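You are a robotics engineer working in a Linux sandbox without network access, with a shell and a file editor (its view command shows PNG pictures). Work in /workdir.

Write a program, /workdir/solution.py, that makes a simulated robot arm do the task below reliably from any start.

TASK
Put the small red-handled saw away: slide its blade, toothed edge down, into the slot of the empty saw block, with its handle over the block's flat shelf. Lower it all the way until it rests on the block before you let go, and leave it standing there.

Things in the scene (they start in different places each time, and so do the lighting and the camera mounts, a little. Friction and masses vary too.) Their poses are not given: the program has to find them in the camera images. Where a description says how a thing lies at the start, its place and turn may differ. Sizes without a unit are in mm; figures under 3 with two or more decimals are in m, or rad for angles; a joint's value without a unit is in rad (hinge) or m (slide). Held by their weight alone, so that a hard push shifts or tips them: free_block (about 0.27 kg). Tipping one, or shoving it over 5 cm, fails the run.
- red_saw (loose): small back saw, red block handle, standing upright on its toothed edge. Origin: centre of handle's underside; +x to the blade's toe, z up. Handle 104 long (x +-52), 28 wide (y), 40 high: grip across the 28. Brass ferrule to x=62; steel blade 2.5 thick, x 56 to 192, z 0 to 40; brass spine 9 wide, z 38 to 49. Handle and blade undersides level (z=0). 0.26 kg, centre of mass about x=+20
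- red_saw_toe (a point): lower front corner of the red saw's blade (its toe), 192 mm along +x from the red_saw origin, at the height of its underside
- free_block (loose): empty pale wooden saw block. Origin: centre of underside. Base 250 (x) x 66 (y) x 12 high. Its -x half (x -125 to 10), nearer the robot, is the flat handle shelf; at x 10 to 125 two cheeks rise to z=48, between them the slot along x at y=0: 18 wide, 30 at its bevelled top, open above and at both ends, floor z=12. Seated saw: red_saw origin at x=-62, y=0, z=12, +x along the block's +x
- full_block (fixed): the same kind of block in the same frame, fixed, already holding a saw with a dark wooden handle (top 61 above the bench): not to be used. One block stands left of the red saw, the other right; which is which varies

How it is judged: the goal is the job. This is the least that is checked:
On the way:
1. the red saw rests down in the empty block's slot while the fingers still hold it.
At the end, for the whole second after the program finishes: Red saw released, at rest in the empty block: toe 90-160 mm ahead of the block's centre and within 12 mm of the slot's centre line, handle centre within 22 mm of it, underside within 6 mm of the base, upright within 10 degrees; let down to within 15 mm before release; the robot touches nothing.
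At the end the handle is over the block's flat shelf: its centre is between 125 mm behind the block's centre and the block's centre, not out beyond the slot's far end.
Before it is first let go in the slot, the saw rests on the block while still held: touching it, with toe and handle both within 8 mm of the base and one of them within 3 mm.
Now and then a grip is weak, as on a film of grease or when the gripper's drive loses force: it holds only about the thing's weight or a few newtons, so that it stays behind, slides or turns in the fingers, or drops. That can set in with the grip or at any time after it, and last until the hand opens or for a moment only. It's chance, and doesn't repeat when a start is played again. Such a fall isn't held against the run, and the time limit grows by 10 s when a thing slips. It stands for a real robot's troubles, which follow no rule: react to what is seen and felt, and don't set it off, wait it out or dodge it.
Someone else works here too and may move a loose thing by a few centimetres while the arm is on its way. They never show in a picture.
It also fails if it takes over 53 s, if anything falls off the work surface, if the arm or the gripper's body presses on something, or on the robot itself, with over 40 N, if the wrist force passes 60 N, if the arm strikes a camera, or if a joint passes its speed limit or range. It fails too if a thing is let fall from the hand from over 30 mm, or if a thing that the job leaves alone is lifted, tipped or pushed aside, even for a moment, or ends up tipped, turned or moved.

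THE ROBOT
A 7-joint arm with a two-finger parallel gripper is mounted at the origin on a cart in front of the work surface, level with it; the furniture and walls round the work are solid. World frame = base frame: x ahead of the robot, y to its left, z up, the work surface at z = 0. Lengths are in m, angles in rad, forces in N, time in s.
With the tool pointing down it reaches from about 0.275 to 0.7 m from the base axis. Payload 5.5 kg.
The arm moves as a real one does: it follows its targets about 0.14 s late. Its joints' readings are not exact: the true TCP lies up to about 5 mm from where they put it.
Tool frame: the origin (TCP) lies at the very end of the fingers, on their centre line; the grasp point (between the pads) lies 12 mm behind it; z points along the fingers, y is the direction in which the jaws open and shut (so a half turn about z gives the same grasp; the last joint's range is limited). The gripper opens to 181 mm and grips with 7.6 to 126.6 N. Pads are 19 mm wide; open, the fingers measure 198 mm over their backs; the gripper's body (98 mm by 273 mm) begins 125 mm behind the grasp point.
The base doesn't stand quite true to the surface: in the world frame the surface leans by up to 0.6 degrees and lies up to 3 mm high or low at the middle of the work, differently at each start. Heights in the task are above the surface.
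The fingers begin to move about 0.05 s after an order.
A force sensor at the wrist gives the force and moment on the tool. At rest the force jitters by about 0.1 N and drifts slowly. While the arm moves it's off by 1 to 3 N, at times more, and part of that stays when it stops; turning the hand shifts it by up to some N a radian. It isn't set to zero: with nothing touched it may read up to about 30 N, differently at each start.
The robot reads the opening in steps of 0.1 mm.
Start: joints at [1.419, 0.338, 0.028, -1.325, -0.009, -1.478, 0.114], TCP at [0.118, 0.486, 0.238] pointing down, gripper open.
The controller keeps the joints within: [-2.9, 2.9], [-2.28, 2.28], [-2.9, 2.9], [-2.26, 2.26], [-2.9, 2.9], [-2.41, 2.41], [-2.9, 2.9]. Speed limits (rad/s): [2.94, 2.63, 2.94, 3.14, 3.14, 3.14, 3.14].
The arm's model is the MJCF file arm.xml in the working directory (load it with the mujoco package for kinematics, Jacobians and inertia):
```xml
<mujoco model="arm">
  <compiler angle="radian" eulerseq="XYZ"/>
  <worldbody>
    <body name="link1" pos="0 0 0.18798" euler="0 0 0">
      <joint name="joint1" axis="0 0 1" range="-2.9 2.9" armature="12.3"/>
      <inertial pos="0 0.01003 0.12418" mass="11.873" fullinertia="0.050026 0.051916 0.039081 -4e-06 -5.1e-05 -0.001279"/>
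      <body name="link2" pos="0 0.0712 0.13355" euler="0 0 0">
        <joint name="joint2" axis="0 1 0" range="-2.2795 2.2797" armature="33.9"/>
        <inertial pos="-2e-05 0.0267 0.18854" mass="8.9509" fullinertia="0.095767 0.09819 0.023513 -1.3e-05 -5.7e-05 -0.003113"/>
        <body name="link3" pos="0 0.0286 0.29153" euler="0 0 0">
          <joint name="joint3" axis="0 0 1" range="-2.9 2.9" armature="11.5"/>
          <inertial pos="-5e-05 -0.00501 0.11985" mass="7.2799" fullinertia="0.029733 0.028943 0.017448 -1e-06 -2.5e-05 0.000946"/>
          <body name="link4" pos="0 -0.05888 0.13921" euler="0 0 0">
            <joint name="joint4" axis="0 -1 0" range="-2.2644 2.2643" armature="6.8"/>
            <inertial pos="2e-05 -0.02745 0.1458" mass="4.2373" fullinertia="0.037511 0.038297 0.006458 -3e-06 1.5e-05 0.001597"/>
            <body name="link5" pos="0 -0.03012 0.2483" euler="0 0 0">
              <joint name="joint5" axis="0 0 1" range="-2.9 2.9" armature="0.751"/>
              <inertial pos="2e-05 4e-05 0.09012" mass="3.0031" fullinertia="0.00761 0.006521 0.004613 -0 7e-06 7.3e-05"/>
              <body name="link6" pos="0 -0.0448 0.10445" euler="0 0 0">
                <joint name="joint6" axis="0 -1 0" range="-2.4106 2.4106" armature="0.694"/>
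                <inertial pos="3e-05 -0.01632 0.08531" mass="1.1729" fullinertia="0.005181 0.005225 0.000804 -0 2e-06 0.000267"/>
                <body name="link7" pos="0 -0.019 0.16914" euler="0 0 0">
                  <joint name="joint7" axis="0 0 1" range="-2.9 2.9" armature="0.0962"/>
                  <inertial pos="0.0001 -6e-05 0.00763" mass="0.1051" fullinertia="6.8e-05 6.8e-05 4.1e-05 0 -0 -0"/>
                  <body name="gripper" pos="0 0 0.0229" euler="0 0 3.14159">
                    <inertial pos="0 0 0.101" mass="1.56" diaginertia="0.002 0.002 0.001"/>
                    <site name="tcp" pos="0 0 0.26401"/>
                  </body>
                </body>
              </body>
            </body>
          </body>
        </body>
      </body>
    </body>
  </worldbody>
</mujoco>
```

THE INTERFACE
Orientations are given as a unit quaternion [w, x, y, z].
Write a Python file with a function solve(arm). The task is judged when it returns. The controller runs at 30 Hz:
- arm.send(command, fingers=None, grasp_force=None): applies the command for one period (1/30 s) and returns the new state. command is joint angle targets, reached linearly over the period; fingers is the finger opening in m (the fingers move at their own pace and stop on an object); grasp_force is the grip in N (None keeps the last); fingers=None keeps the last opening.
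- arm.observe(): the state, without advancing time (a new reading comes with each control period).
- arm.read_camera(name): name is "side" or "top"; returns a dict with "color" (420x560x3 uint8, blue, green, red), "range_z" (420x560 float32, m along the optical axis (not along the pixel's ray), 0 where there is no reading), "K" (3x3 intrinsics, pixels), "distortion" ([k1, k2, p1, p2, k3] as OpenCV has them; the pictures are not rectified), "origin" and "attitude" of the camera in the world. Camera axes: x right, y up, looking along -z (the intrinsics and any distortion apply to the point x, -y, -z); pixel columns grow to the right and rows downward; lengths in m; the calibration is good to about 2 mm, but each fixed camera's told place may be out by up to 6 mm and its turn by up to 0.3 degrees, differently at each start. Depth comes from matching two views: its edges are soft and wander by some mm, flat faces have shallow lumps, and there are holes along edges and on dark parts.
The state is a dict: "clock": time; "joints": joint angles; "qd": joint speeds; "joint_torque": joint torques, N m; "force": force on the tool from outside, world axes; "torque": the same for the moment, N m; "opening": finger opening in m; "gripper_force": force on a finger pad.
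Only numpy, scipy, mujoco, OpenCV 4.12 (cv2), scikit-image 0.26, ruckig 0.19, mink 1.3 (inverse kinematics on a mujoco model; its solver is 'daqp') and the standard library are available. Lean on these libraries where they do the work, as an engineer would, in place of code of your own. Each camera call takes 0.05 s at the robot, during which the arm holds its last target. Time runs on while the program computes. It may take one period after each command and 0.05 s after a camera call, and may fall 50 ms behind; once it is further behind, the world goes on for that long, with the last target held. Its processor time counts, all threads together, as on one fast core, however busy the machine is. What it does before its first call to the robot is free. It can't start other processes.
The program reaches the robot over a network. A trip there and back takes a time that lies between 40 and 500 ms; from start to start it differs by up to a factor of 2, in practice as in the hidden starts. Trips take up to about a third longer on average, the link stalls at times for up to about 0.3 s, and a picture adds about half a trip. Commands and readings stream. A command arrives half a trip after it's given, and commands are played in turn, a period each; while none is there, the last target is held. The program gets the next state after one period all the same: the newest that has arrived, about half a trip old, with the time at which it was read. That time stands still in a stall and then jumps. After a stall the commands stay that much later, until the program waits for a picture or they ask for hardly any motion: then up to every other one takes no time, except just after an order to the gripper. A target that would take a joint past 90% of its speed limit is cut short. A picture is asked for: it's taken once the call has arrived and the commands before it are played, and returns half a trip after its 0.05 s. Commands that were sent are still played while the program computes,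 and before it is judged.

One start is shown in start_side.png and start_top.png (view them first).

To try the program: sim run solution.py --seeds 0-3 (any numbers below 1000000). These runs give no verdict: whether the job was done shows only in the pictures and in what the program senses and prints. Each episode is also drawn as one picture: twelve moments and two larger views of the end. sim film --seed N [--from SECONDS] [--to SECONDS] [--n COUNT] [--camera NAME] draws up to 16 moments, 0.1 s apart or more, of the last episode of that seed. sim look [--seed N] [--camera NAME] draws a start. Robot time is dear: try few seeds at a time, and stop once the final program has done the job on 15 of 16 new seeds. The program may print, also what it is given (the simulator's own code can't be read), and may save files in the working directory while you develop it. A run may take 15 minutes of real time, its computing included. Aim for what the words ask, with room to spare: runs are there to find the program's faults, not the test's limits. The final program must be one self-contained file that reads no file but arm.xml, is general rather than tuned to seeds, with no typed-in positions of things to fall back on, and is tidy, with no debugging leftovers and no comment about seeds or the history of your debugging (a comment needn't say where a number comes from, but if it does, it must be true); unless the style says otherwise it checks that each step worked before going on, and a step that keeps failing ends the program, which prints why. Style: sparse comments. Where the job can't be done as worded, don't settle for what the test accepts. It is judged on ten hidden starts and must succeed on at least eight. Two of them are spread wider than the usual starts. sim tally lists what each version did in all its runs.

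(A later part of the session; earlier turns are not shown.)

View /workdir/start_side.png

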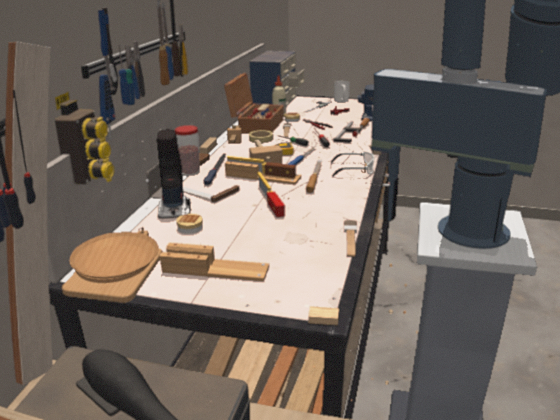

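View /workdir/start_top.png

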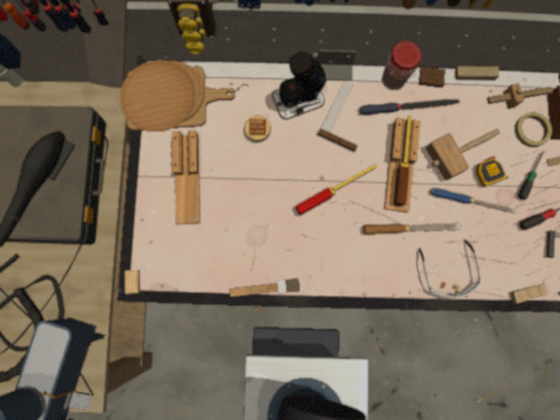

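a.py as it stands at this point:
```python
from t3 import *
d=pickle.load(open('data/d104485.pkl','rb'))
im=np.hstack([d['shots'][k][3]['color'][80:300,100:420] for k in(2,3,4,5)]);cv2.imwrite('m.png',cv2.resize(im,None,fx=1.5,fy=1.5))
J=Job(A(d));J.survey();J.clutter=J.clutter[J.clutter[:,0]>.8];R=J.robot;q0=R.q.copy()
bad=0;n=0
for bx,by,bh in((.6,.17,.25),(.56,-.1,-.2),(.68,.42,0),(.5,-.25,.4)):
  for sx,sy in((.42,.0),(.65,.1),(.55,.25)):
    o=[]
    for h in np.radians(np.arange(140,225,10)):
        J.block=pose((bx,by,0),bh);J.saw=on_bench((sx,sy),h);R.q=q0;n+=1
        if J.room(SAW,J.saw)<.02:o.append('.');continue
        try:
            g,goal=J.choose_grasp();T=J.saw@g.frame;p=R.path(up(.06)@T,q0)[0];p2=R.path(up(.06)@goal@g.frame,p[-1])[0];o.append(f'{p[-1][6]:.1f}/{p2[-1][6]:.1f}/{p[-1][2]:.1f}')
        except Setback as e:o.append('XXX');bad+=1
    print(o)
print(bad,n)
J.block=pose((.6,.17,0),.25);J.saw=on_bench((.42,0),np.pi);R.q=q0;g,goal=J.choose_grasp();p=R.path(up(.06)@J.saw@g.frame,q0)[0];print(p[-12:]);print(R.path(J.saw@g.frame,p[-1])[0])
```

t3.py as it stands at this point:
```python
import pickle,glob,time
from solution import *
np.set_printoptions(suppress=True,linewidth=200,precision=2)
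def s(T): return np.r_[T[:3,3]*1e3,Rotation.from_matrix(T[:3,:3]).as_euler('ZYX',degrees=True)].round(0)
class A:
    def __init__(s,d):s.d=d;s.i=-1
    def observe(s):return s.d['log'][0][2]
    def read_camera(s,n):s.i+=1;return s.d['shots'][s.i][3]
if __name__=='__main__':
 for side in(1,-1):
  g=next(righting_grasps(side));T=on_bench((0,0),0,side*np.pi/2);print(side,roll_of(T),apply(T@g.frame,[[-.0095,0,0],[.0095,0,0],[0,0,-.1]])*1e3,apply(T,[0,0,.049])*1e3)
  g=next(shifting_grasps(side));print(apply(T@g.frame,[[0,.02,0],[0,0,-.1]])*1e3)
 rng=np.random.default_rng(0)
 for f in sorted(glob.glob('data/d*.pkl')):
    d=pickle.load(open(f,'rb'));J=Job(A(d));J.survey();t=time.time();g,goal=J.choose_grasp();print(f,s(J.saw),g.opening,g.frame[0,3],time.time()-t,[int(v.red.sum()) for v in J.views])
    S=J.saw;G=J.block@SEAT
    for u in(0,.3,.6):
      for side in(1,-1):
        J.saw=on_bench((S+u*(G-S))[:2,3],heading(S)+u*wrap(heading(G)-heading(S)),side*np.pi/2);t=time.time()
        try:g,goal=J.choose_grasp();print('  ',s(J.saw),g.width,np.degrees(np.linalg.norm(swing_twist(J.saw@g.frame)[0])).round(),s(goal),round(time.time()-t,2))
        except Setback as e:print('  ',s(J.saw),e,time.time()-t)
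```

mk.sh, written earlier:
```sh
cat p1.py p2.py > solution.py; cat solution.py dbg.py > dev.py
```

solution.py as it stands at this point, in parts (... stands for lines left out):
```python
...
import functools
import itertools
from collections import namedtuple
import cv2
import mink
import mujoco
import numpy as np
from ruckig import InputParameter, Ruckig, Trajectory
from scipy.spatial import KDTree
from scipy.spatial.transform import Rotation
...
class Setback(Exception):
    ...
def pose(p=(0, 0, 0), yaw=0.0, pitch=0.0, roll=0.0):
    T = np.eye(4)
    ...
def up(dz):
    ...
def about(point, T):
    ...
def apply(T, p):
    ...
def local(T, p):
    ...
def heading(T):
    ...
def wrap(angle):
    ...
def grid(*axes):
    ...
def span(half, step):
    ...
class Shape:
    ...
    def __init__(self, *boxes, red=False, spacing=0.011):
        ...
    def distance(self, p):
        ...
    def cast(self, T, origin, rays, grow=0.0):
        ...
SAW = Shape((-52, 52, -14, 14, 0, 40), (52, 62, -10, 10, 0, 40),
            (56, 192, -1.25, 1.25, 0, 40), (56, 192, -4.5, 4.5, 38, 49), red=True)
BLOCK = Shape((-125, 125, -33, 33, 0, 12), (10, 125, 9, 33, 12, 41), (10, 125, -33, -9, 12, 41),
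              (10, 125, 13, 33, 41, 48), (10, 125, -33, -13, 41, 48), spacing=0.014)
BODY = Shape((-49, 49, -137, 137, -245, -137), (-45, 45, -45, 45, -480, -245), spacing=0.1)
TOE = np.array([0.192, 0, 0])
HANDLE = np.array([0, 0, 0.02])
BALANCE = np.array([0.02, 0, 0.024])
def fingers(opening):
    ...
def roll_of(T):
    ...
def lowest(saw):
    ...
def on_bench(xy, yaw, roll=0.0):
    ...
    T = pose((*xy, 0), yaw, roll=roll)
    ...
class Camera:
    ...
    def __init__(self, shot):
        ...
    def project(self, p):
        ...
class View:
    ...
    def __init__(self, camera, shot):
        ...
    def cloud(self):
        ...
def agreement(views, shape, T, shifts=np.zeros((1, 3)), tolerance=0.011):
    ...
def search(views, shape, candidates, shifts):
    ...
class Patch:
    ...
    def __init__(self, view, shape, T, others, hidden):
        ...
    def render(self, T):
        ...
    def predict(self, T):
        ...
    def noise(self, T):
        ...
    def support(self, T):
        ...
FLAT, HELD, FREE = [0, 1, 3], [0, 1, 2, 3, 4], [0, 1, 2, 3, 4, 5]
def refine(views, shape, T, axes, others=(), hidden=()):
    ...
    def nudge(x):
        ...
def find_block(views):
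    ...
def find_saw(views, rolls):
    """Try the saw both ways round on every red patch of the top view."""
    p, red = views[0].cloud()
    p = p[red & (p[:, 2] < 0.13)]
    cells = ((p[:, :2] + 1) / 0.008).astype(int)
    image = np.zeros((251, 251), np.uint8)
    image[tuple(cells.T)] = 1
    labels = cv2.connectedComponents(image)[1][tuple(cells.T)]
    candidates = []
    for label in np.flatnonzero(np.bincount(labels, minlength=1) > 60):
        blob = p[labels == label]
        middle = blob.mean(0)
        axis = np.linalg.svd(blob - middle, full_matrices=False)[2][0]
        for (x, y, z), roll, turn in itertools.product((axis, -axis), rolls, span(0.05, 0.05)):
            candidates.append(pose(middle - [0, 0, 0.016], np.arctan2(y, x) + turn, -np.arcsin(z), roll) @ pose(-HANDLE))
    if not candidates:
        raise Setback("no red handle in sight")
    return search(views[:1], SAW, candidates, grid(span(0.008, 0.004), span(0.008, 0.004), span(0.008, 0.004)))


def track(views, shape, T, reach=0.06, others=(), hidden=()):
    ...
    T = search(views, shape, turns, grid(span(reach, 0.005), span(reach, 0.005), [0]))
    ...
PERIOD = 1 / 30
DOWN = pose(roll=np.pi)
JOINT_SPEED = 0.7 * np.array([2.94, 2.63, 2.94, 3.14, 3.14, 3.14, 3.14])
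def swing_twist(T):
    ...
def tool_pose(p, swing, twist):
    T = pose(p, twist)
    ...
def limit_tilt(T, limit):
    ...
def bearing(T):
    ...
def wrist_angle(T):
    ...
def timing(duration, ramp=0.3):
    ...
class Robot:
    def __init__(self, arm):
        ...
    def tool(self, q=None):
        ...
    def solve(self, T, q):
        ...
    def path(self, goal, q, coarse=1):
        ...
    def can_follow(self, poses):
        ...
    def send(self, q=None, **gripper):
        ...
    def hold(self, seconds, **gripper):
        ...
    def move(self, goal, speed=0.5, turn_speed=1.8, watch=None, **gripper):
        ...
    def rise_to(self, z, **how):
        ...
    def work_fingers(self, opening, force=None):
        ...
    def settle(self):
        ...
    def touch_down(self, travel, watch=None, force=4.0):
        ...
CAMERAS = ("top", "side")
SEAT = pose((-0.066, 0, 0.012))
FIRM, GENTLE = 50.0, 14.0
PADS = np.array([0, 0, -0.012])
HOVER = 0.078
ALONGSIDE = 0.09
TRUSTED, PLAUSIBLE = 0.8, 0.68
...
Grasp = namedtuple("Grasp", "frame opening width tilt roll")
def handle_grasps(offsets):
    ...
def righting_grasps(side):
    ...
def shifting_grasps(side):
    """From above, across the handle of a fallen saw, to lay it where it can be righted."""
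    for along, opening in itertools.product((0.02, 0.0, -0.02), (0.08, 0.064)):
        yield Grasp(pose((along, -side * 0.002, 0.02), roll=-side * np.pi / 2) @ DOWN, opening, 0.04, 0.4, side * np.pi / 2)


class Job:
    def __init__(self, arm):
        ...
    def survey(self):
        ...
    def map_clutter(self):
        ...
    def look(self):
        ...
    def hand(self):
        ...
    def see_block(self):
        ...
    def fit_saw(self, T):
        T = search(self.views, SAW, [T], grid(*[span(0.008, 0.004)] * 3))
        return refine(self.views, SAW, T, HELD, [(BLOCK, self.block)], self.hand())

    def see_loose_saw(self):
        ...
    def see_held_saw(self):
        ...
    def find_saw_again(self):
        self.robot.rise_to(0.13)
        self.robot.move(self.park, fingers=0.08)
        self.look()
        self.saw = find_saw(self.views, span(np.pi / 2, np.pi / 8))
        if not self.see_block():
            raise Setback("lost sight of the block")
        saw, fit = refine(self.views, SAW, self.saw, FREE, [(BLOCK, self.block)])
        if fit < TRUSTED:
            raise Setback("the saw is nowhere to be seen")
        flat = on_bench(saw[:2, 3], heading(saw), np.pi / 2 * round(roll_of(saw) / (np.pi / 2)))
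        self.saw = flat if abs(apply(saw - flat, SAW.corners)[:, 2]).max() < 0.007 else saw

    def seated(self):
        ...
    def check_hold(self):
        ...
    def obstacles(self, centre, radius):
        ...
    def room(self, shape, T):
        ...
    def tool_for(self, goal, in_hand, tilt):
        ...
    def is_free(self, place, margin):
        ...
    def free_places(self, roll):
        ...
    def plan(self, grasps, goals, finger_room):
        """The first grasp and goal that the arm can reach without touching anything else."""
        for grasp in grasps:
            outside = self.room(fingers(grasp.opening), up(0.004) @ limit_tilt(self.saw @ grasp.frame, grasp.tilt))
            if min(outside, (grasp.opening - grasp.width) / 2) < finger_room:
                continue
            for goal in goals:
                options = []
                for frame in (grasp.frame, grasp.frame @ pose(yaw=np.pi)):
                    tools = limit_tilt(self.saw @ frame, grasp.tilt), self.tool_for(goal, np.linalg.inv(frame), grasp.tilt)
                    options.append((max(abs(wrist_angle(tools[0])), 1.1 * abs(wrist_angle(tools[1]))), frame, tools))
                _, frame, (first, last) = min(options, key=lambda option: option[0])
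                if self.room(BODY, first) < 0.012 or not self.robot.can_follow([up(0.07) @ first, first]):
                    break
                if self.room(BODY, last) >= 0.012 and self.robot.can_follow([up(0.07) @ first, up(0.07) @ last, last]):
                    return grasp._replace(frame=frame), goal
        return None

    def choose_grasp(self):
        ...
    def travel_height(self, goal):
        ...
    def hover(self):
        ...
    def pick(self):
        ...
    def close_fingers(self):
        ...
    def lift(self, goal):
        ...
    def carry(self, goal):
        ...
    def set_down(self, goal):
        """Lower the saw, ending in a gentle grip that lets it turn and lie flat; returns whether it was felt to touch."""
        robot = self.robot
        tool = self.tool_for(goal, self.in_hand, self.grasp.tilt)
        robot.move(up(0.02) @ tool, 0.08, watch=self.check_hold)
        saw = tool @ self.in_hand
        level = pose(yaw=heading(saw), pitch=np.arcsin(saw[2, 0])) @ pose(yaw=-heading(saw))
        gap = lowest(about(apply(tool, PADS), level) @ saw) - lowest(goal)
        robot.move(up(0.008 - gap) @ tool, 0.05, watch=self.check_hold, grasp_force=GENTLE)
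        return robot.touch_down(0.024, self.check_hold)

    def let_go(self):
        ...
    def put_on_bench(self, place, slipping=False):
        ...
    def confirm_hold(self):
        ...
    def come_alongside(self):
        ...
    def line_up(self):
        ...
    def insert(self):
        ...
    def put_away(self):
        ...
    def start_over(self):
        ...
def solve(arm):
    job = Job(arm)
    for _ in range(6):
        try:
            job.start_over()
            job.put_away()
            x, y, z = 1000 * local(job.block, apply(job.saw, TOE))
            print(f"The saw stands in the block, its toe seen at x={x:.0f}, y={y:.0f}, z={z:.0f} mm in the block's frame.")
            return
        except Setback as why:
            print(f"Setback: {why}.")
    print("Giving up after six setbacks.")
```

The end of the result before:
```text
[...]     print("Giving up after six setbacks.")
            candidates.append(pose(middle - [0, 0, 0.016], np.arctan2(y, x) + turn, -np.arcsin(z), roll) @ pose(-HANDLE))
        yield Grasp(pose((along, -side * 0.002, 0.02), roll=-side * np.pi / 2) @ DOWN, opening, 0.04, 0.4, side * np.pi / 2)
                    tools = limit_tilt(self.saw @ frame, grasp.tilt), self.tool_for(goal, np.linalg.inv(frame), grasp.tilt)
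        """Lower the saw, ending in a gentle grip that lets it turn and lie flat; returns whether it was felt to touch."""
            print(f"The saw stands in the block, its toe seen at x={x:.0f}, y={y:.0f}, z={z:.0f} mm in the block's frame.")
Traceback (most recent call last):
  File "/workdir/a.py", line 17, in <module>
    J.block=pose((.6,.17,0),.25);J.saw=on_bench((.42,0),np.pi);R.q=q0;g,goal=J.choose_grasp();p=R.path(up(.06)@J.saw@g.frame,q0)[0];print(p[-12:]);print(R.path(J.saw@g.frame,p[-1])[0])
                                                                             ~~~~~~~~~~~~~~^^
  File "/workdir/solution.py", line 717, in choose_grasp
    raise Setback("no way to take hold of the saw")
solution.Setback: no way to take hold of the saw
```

```bash
cd /workdir; python - <<'E'
s=open('p2.py').read()
def rep(a,b):
    global s
    assert s.count(a)==1,a
    s=s.replace(a,b)
a=s.index("            for goal in goals:");b=s.index("        return None\n\n    def choose")
s=s[:a]+'''            flips = [grasp._replace(frame=grasp.frame @ pose(yaw=turn)) for turn in (0, np.pi)]
            flips = [(flip, limit_tilt(self.saw @ flip.frame, flip.tilt)) for flip in flips]
            flips = [(flip, first) for flip, first in flips
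                     if self.room(BODY, first) > 0.012 and self.robot.can_follow([up(0.07) @ first, first])]
            for goal in goals:
                options = [(flip, first, self.tool_for(goal, np.linalg.inv(flip.frame), flip.tilt))
                           for flip, first in flips]
                options.sort(key=lambda option: max(abs(wrist_angle(option[1])), 1.1 * abs(wrist_angle(option[2]))))
                for flip, first, last in options:
                    route = [up(0.07) @ first, up(0.07) @ last, last]
                    if self.room(BODY, last) > 0.012 and self.robot.can_follow(route):
                        return flip, goal
'''+s[b:]
rep('''        yield Grasp(pose((along, -side * 0.002, 0.02), roll=-side * np.pi / 2) @ DOWN, opening, 0.04, 0.4, side * np.pi / 2)''','''        frame = pose((along, -side * 0.002, 0.02), roll=-side * np.pi / 2) @ DOWN
        yield Grasp(frame, opening, 0.04, 0.4, side * np.pi / 2)''')
rep('"""Lower the saw, ending in a gentle grip that lets it turn and lie flat; returns whether it was felt to touch."""','"""Lower the saw, at the last in a gentle grip that lets it settle flat; returns whether it touched."""')
rep('''print(f"The saw stands in the block, its toe seen at x={x:.0f}, y={y:.0f}, z={z:.0f} mm in the block's frame.")''','''print(f"The saw stands in the block, its toe at ({x:.0f}, {y:.0f}, {z:.0f}) mm in the block's frame.")''')
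rep("self.robot.rise_to(0.13)","self.robot.rise_to(0.115)")
rep("import","import") if False else None
open('p2.py','w').write(s)
s=open('p1.py').read()
rep('''            candidates.append(pose(middle - [0, 0, 0.016], np.arctan2(y, x) + turn, -np.arcsin(z), roll) @ pose(-HANDLE))''','''            handle = pose(middle - [0, 0, 0.016], np.arctan2(y, x) + turn, -np.arcsin(z), roll)
            candidates.append(handle @ pose(-HANDLE))''')
rep("grid(span(0.008, 0.004), span(0.008, 0.004), span(0.008, 0.004))","grid(*[span(0.008, 0.004)] * 3)")
open('p1.py','w').write(s)
E
sh mk.sh; python a.py | sed -n 1,13p | cut -c1-150|sed -n '1,6p;13p'; python t3.py | awk '{print $NF}' | sort -n | tail -3;  python t3.py | grep -c "no way"; awk 'length>120' solution.py; sim run solution.py --seeds 100-107
```

```text
['-2.3/0.1/0.0', '-2.5/0.1/0.0', '-2.7/0.1/0.0', '-2.8/0.1/0.0', '0.1/-2.9/-0.0', '2.9/0.1/-0.5', '2.9/0.1/-0.1', '2.7/0.1/-0.0', '2.5/0.1/-0.0']
['.', '.', '.', '.', '.', '-2.9/0.1/0.5', '2.9/0.1/-0.3', '.', '.']
['.', '.', '.', '-2.4/0.1/0.0', '-2.6/0.1/0.0', '-2.8/0.1/0.0', '-2.9/0.1/0.2', '-2.9/0.1/0.7', '.']
['.', '.', '.', '-2.8/0.1/0.0', '0.1/-2.9/-0.0', '2.9/0.1/-0.5', '2.9/0.1/-0.1', '2.7/0.1/-0.0', '2.5/0.1/-0.0']
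['-2.2/0.1/0.0', '-2.4/0.1/0.0', '-2.5/0.1/0.0', '-2.7/0.1/0.0', '-2.9/0.1/0.1', '-2.9/0.1/0.5', '2.9/0.1/-0.3', '2.8/0.1/-0.0', '2.7/0.1/-0.0']
['-1.9/0.1/0.0', '-2.1/0.1/0.0', '-2.3/0.1/0.0', '-2.4/0.1/0.0', '-2.6/0.1/0.0', '-2.8/0.1/0.0', '-2.9/0.1/0.2', '-2.9/0.1/0.7', '2.9/0.1/-0.2']
0 108
931]
977]
1017]
0
seed 100: ran (21.95 s, 0.62 s of it while the program computed)
  peaks (forces smoothed over 0.04 s; joint_speed as a share of its limit): {'wrist_N': 21.03, 'joint_speed': 0.37}
  printed:
    The saw stands in the block, its toe at (127, -1, 10) mm in the block's frame.
seed 101: ran (20.36 s, 0.67 s of it while the program computed)
  peaks (forces smoothed over 0.04 s; joint_speed as a share of its limit): {'wrist_N': 24.26, 'joint_speed': 0.36}
  printed:
    The saw stands in the block, its toe at (127, 3, 8) mm in the block's frame.
seed 102: ran (24.57 s, 0.7 s of it while the program computed)
  peaks (forces smoothed over 0.04 s; joint_speed as a share of its limit): {'wrist_N': 17.19, 'joint_speed': 0.4}; upsets: ['red_saw was moved 26 mm at 2.4 s']
  printed:
    The saw stands in the block, its toe at (128, 1, 13) mm in the block's frame.
seed 103: ran (23.83 s, 0.66 s of it while the program computed)
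  peaks (forces smoothed over 0.04 s; joint_speed as a share of its limit): {'wrist_N': 22.64, 'joint_speed': 0.57}; upsets: ['red_saw was moved 18 mm at 2.2 s']
  printed:
    The saw stands in the block, its toe at (126, -0, 13) mm in the block's frame.
seed 104: ran (21.82 s, 0.6 s of it while the program computed)
  peaks (forces smoothed over 0.04 s; joint_speed as a share of its limit): {'wrist_N': 11.47, 'joint_speed': 0.41}
  printed:
    The saw stands in the block, its toe at (128, 2, 7) mm in the block's frame.
seed 105: ran (21.03 s, 0.59 s of it while the program computed)
  peaks (forces smoothed over 0.04 s; joint_speed as a share of its limit): {'wrist_N': 21.08, 'joint_speed': 0.37}; upsets: ['red_saw was moved 29 mm at 2.1 s']
  printed:
    The saw stands in the block, its toe at (128, 1, 12) mm in the block's frame.
seed 106: ran (20.12 s, 0.66 s of it while the program computed)
  peaks (forces smoothed over 0.04 s; joint_speed as a share of its limit): {'wrist_N': 25.69, 'joint_speed': 0.38}
  printed:
    The saw stands in the block, its toe at (129, -8, 10) mm in the block's frame.
seed 107: ran (22.21 s, 0.68 s of it while the program computed)
  peaks (forces smoothed over 0.04 s; joint_speed as a share of its limit): {'wrist_N': 19.96, 'joint_speed': 0.43}
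  printed:
    The saw stands in the block, its toe at (127, -1, 10) mm in the block's frame.
seed 100 drawn, picture: /workdir/pics/film_37_100.png
seed 101 drawn, picture: /workdir/pics/film_37_101.png
seed 102 drawn, picture: /workdir/pics/film_37_102.png
seed 103 drawn, picture: /workdir/pics/film_37_103.png
seed 104 drawn, picture: /workdir/pics/film_37_104.png
seed 105 drawn, picture: /workdir/pics/film_37_105.png
seed 106 drawn, picture: /workdir/pics/film_37_106.png
seed 107 drawn, picture: /workdir/pics/film_37_107.png
8 run
```

```bash
cd /workdir; cat > mont.py <<'E'
import cv2,sys,numpy as np
T=[]
for f in sys.argv[1:]:
    im=cv2.imread(f);a=im[675:,600:][170:350,100:420];b=cv2.resize(im[:225,:300][85:175,50:210],(320,180))
    a=cv2.resize(np.vstack([b,a]),None,fx=1.5,fy=1.5,interpolation=cv2.INTER_CUBIC);cv2.putText(a,f[-7:-4],(5,25),0,.9,(0,255,255),2);T.append(a)
cv2.imwrite('m.png',np.vstack([np.hstack(T[:4]),np.hstack(T[4:])]))
E
python mont.py pics/film_37_10*.png; sim film --seed 106 --from 12 --to 20 --n 8 --camera side
```

View /workdir/m.png

View /workdir/pics/film_37_106.png

```text
picture: /workdir/pics/part_1_106.png
```

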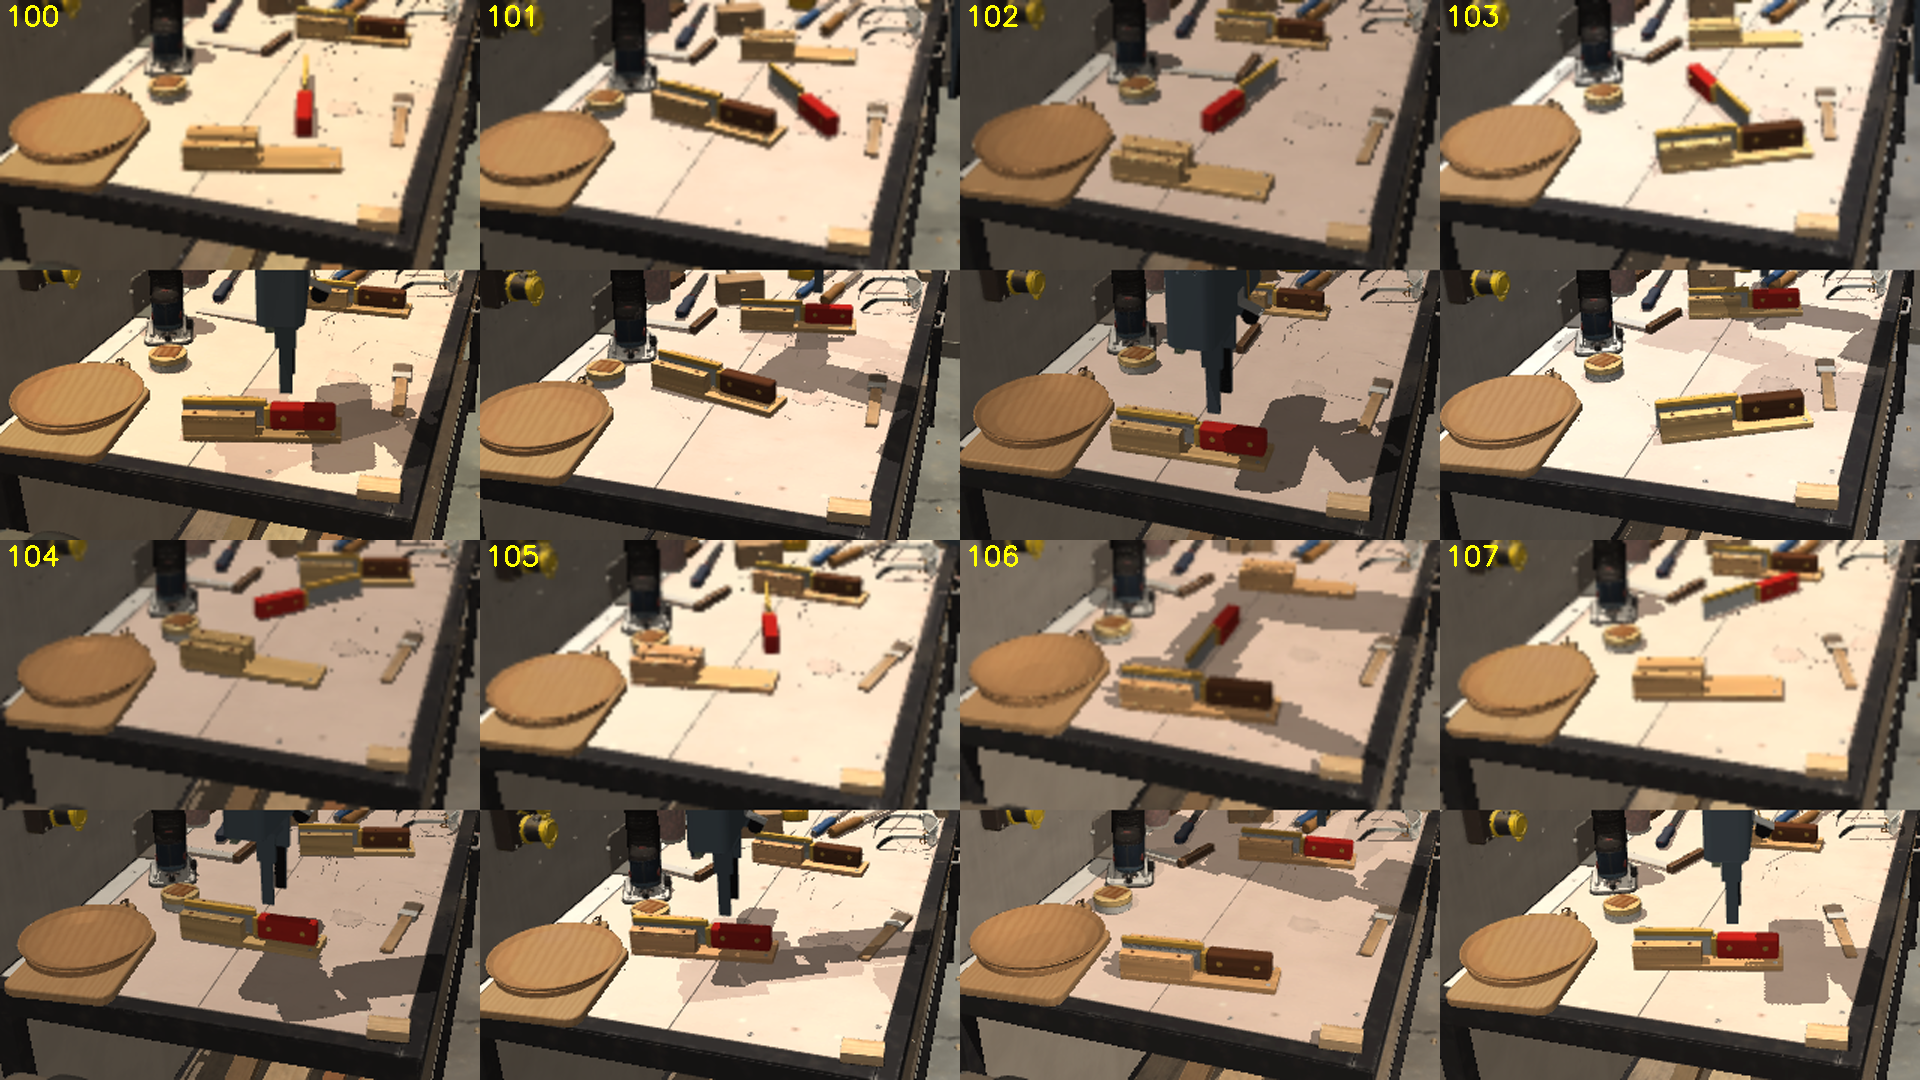

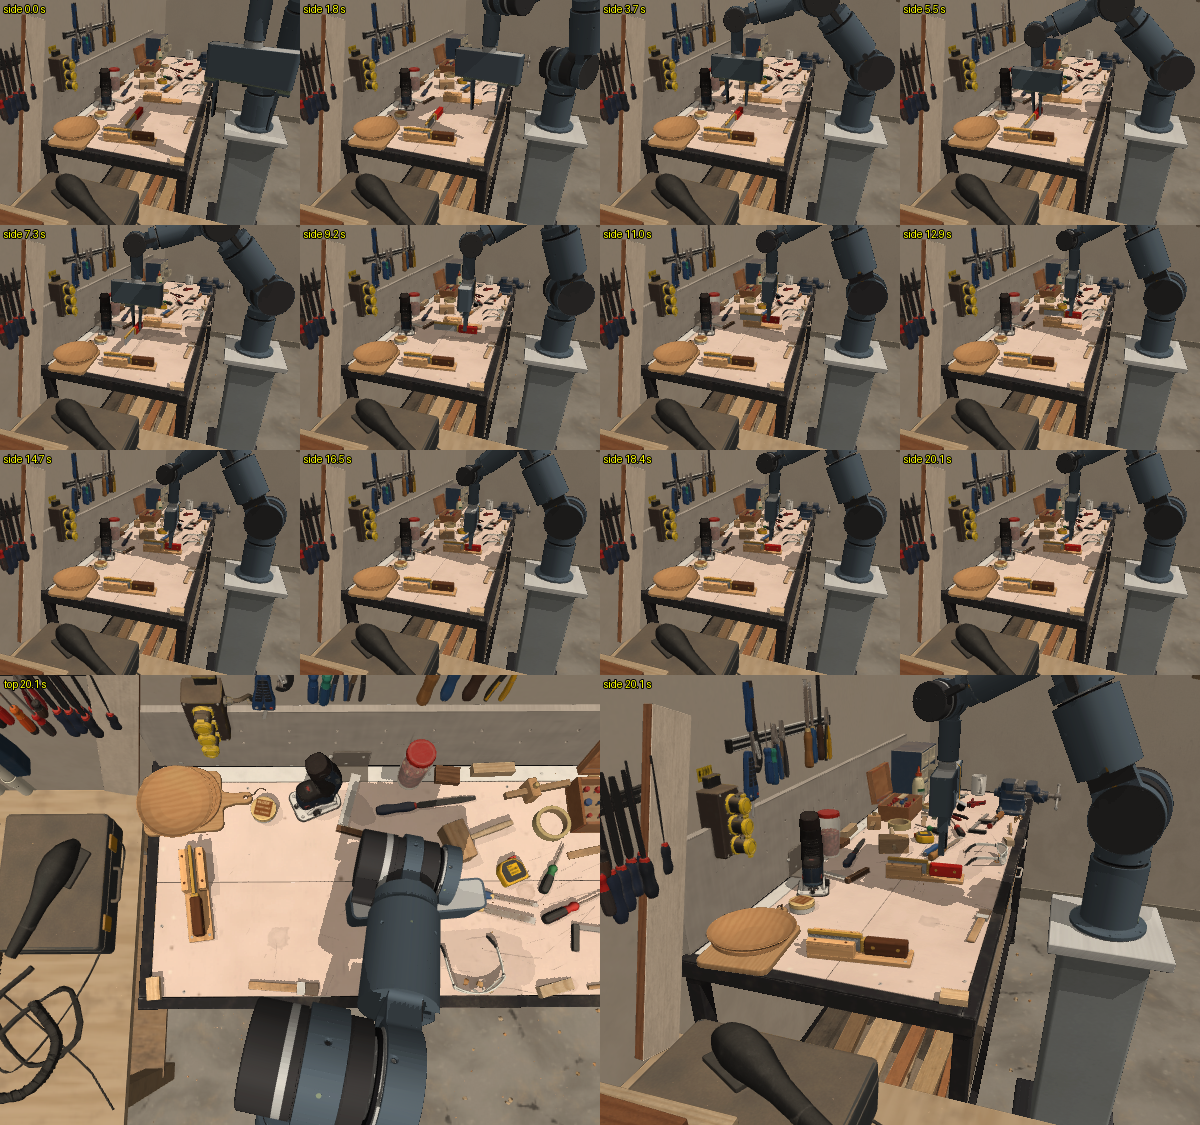

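```bash
cd /workdir; sim run solution.py --seeds 108-115 | tee out.txt | grep -v drawn; python mont.py $(grep drawn out.txt | awk '{print $NF}')
```

View /workdir/m.png

```text
seed 108: ran (23.6 s, 0.77 s of it while the program computed)
  peaks (forces smoothed over 0.04 s; joint_speed as a share of its limit): {'wrist_N': 21.37, 'joint_speed': 0.56}; upsets: ['red_saw was moved 27 mm at 2.3 s']
  printed:
    The saw stands in the block, its toe at (126, -1, 11) mm in the block's frame.
seed 109: ran (20.6 s, 0.6 s of it while the program computed)
  peaks (forces smoothed over 0.04 s; joint_speed as a share of its limit): {'wrist_N': 31.89, 'joint_speed': 0.5}
  printed:
    The saw stands in the block, its toe at (127, 1, 11) mm in the block's frame.
seed 110: ran (20.25 s, 0.69 s of it while the program computed)
  peaks (forces smoothed over 0.04 s; joint_speed as a share of its limit): {'wrist_N': 24.62, 'joint_speed': 0.4}
  printed:
    The saw stands in the block, its toe at (129, -7, 13) mm in the block's frame.
seed 111: ran (22.24 s, 0.62 s of it while the program computed)
  peaks (forces smoothed over 0.04 s; joint_speed as a share of its limit): {'wrist_N': 26.66, 'joint_speed': 0.49}
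  printed:
    The saw stands in the block, its toe at (126, -2, 11) mm in the block's frame.
seed 112: ran (21.12 s, 0.58 s of it while the program computed)
  peaks (forces smoothed over 0.04 s; joint_speed as a share of its limit): {'wrist_N': 16.07, 'joint_speed': 0.37}
  printed:
    The saw stands in the block, its toe at (125, -0, 11) mm in the block's frame.
seed 113: ran (20.28 s, 0.67 s of it while the program computed)
  peaks (forces smoothed over 0.04 s; joint_speed as a share of its limit): {'wrist_N': 24.69, 'joint_speed': 0.43}
  printed:
    The saw stands in the block, its toe at (128, 1, 11) mm in the block's frame.
seed 114: ran (23.75 s, 0.76 s of it while the program computed)
  peaks (forces smoothed over 0.04 s; joint_speed as a share of its limit): {'wrist_N': 28.14, 'joint_speed': 0.41}
  printed:
    The saw stands in the block, its toe at (128, -4, 11) mm in the block's frame.
seed 115: ran (19.53 s, 0.65 s of it while the program computed)
  peaks (forces smoothed over 0.04 s; joint_speed as a share of its limit): {'wrist_N': 28.64, 'joint_speed': 0.41}
  printed:
    The saw stands in the block, its toe at (129, -3, 13) mm in the block's frame.
8 run
```

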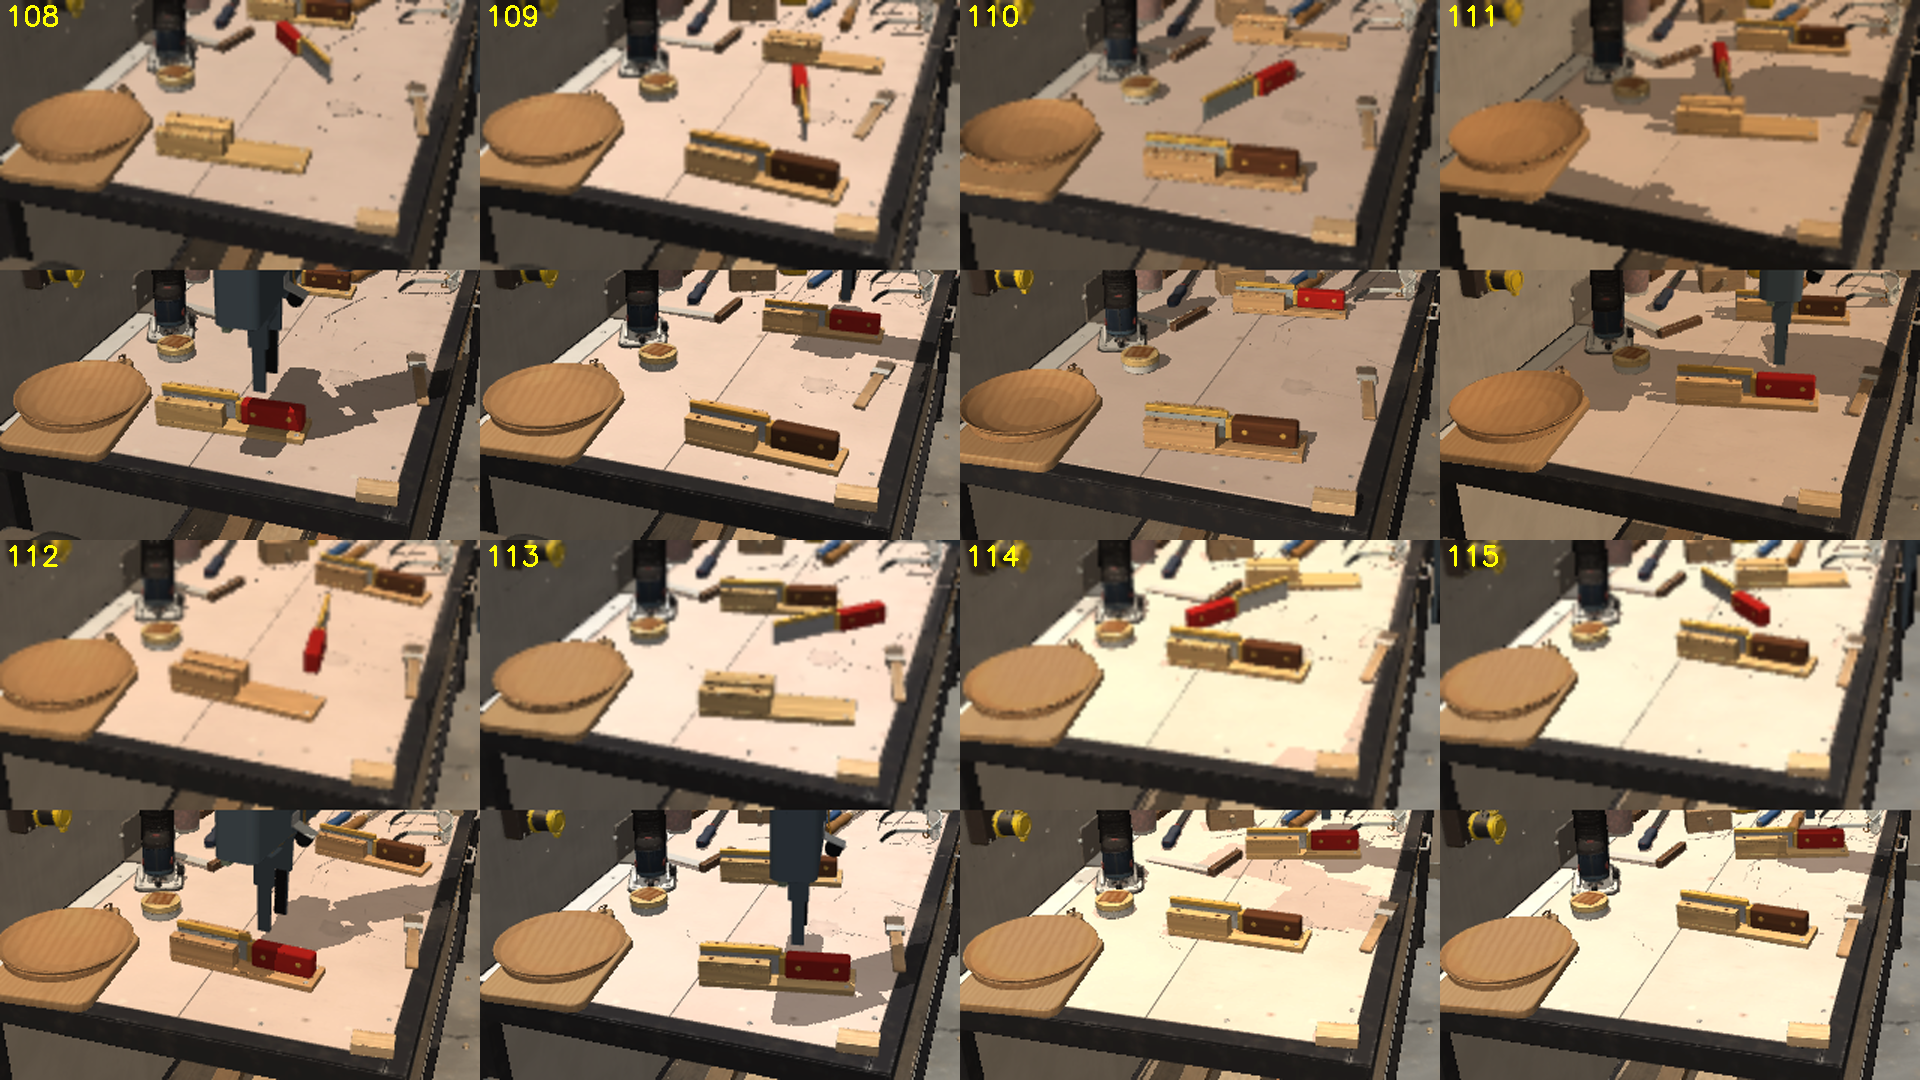

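```bash
cd /workdir; sim tally; grep -n -i "seed\|pickle\|open(\|debug" solution.py; grep -n "^import\|^from" solution.py; wc -l solution.py; mkdir -p scratch; mv data a.py cap.py dbg.py dev*.py inj*.py l.py l2.py l3.py m.png m2.png mk.sh mont.py mot.py out.txt p1.py p2.py per.py rc.py t.py t2.py t3.py try1.py v.py w.py scratch/; rm -rf __pycache__; ls
```

```text
version 1, cap.py: 6 runs, on seeds 1-6; peak wrist force 0 N, highest fall 0 mm, largest shift of a thing to be left alone 0 mm
version 2, try1.py: 3 runs, on seeds 1-3; peak wrist force 38 N, highest fall 0 mm, largest shift of a thing to be left alone 0 mm
version 3, dev.py: 6 runs, on seeds 2-7; peak wrist force 35 N, highest fall 0 mm, largest shift of a thing to be left alone 0 mm
version 4, dev_inj.py: 3 runs, on seeds 4-6; peak wrist force 27 N, highest fall 52 mm, largest shift of a thing to be left alone 0 mm
version 5, dev_inj.py: 2 runs, on seeds 6-7; peak wrist force 20 N, highest fall 0 mm, largest shift of a thing to be left alone 0 mm
version 6, dev_inj.py: 1 runs, on seeds 6; peak wrist force 30 N, highest fall 0 mm, largest shift of a thing to be left alone 0 mm
version 7, dev.py: 8 runs, on seeds 10-17; peak wrist force 24 N, highest fall 0 mm, largest shift of a thing to be left alone 0 mm
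version 8, solution.py as it stands: 16 runs, on seeds 100-115; peak wrist force 32 N, highest fall 0 mm, largest shift of a thing to be left alone 0 mm
5:import functools
6:import itertools
7:from collections import namedtuple
9:import cv2
10:import mink
11:import mujoco
12:import numpy as np
13:from ruckig import InputParameter, Ruckig, Trajectory
14:from scipy.spatial import KDTree
15:from scipy.spatial.transform import Rotation
923 solution.py
arm.xml
pics
scratch
solution.py
start_side.png
start_top.png
```

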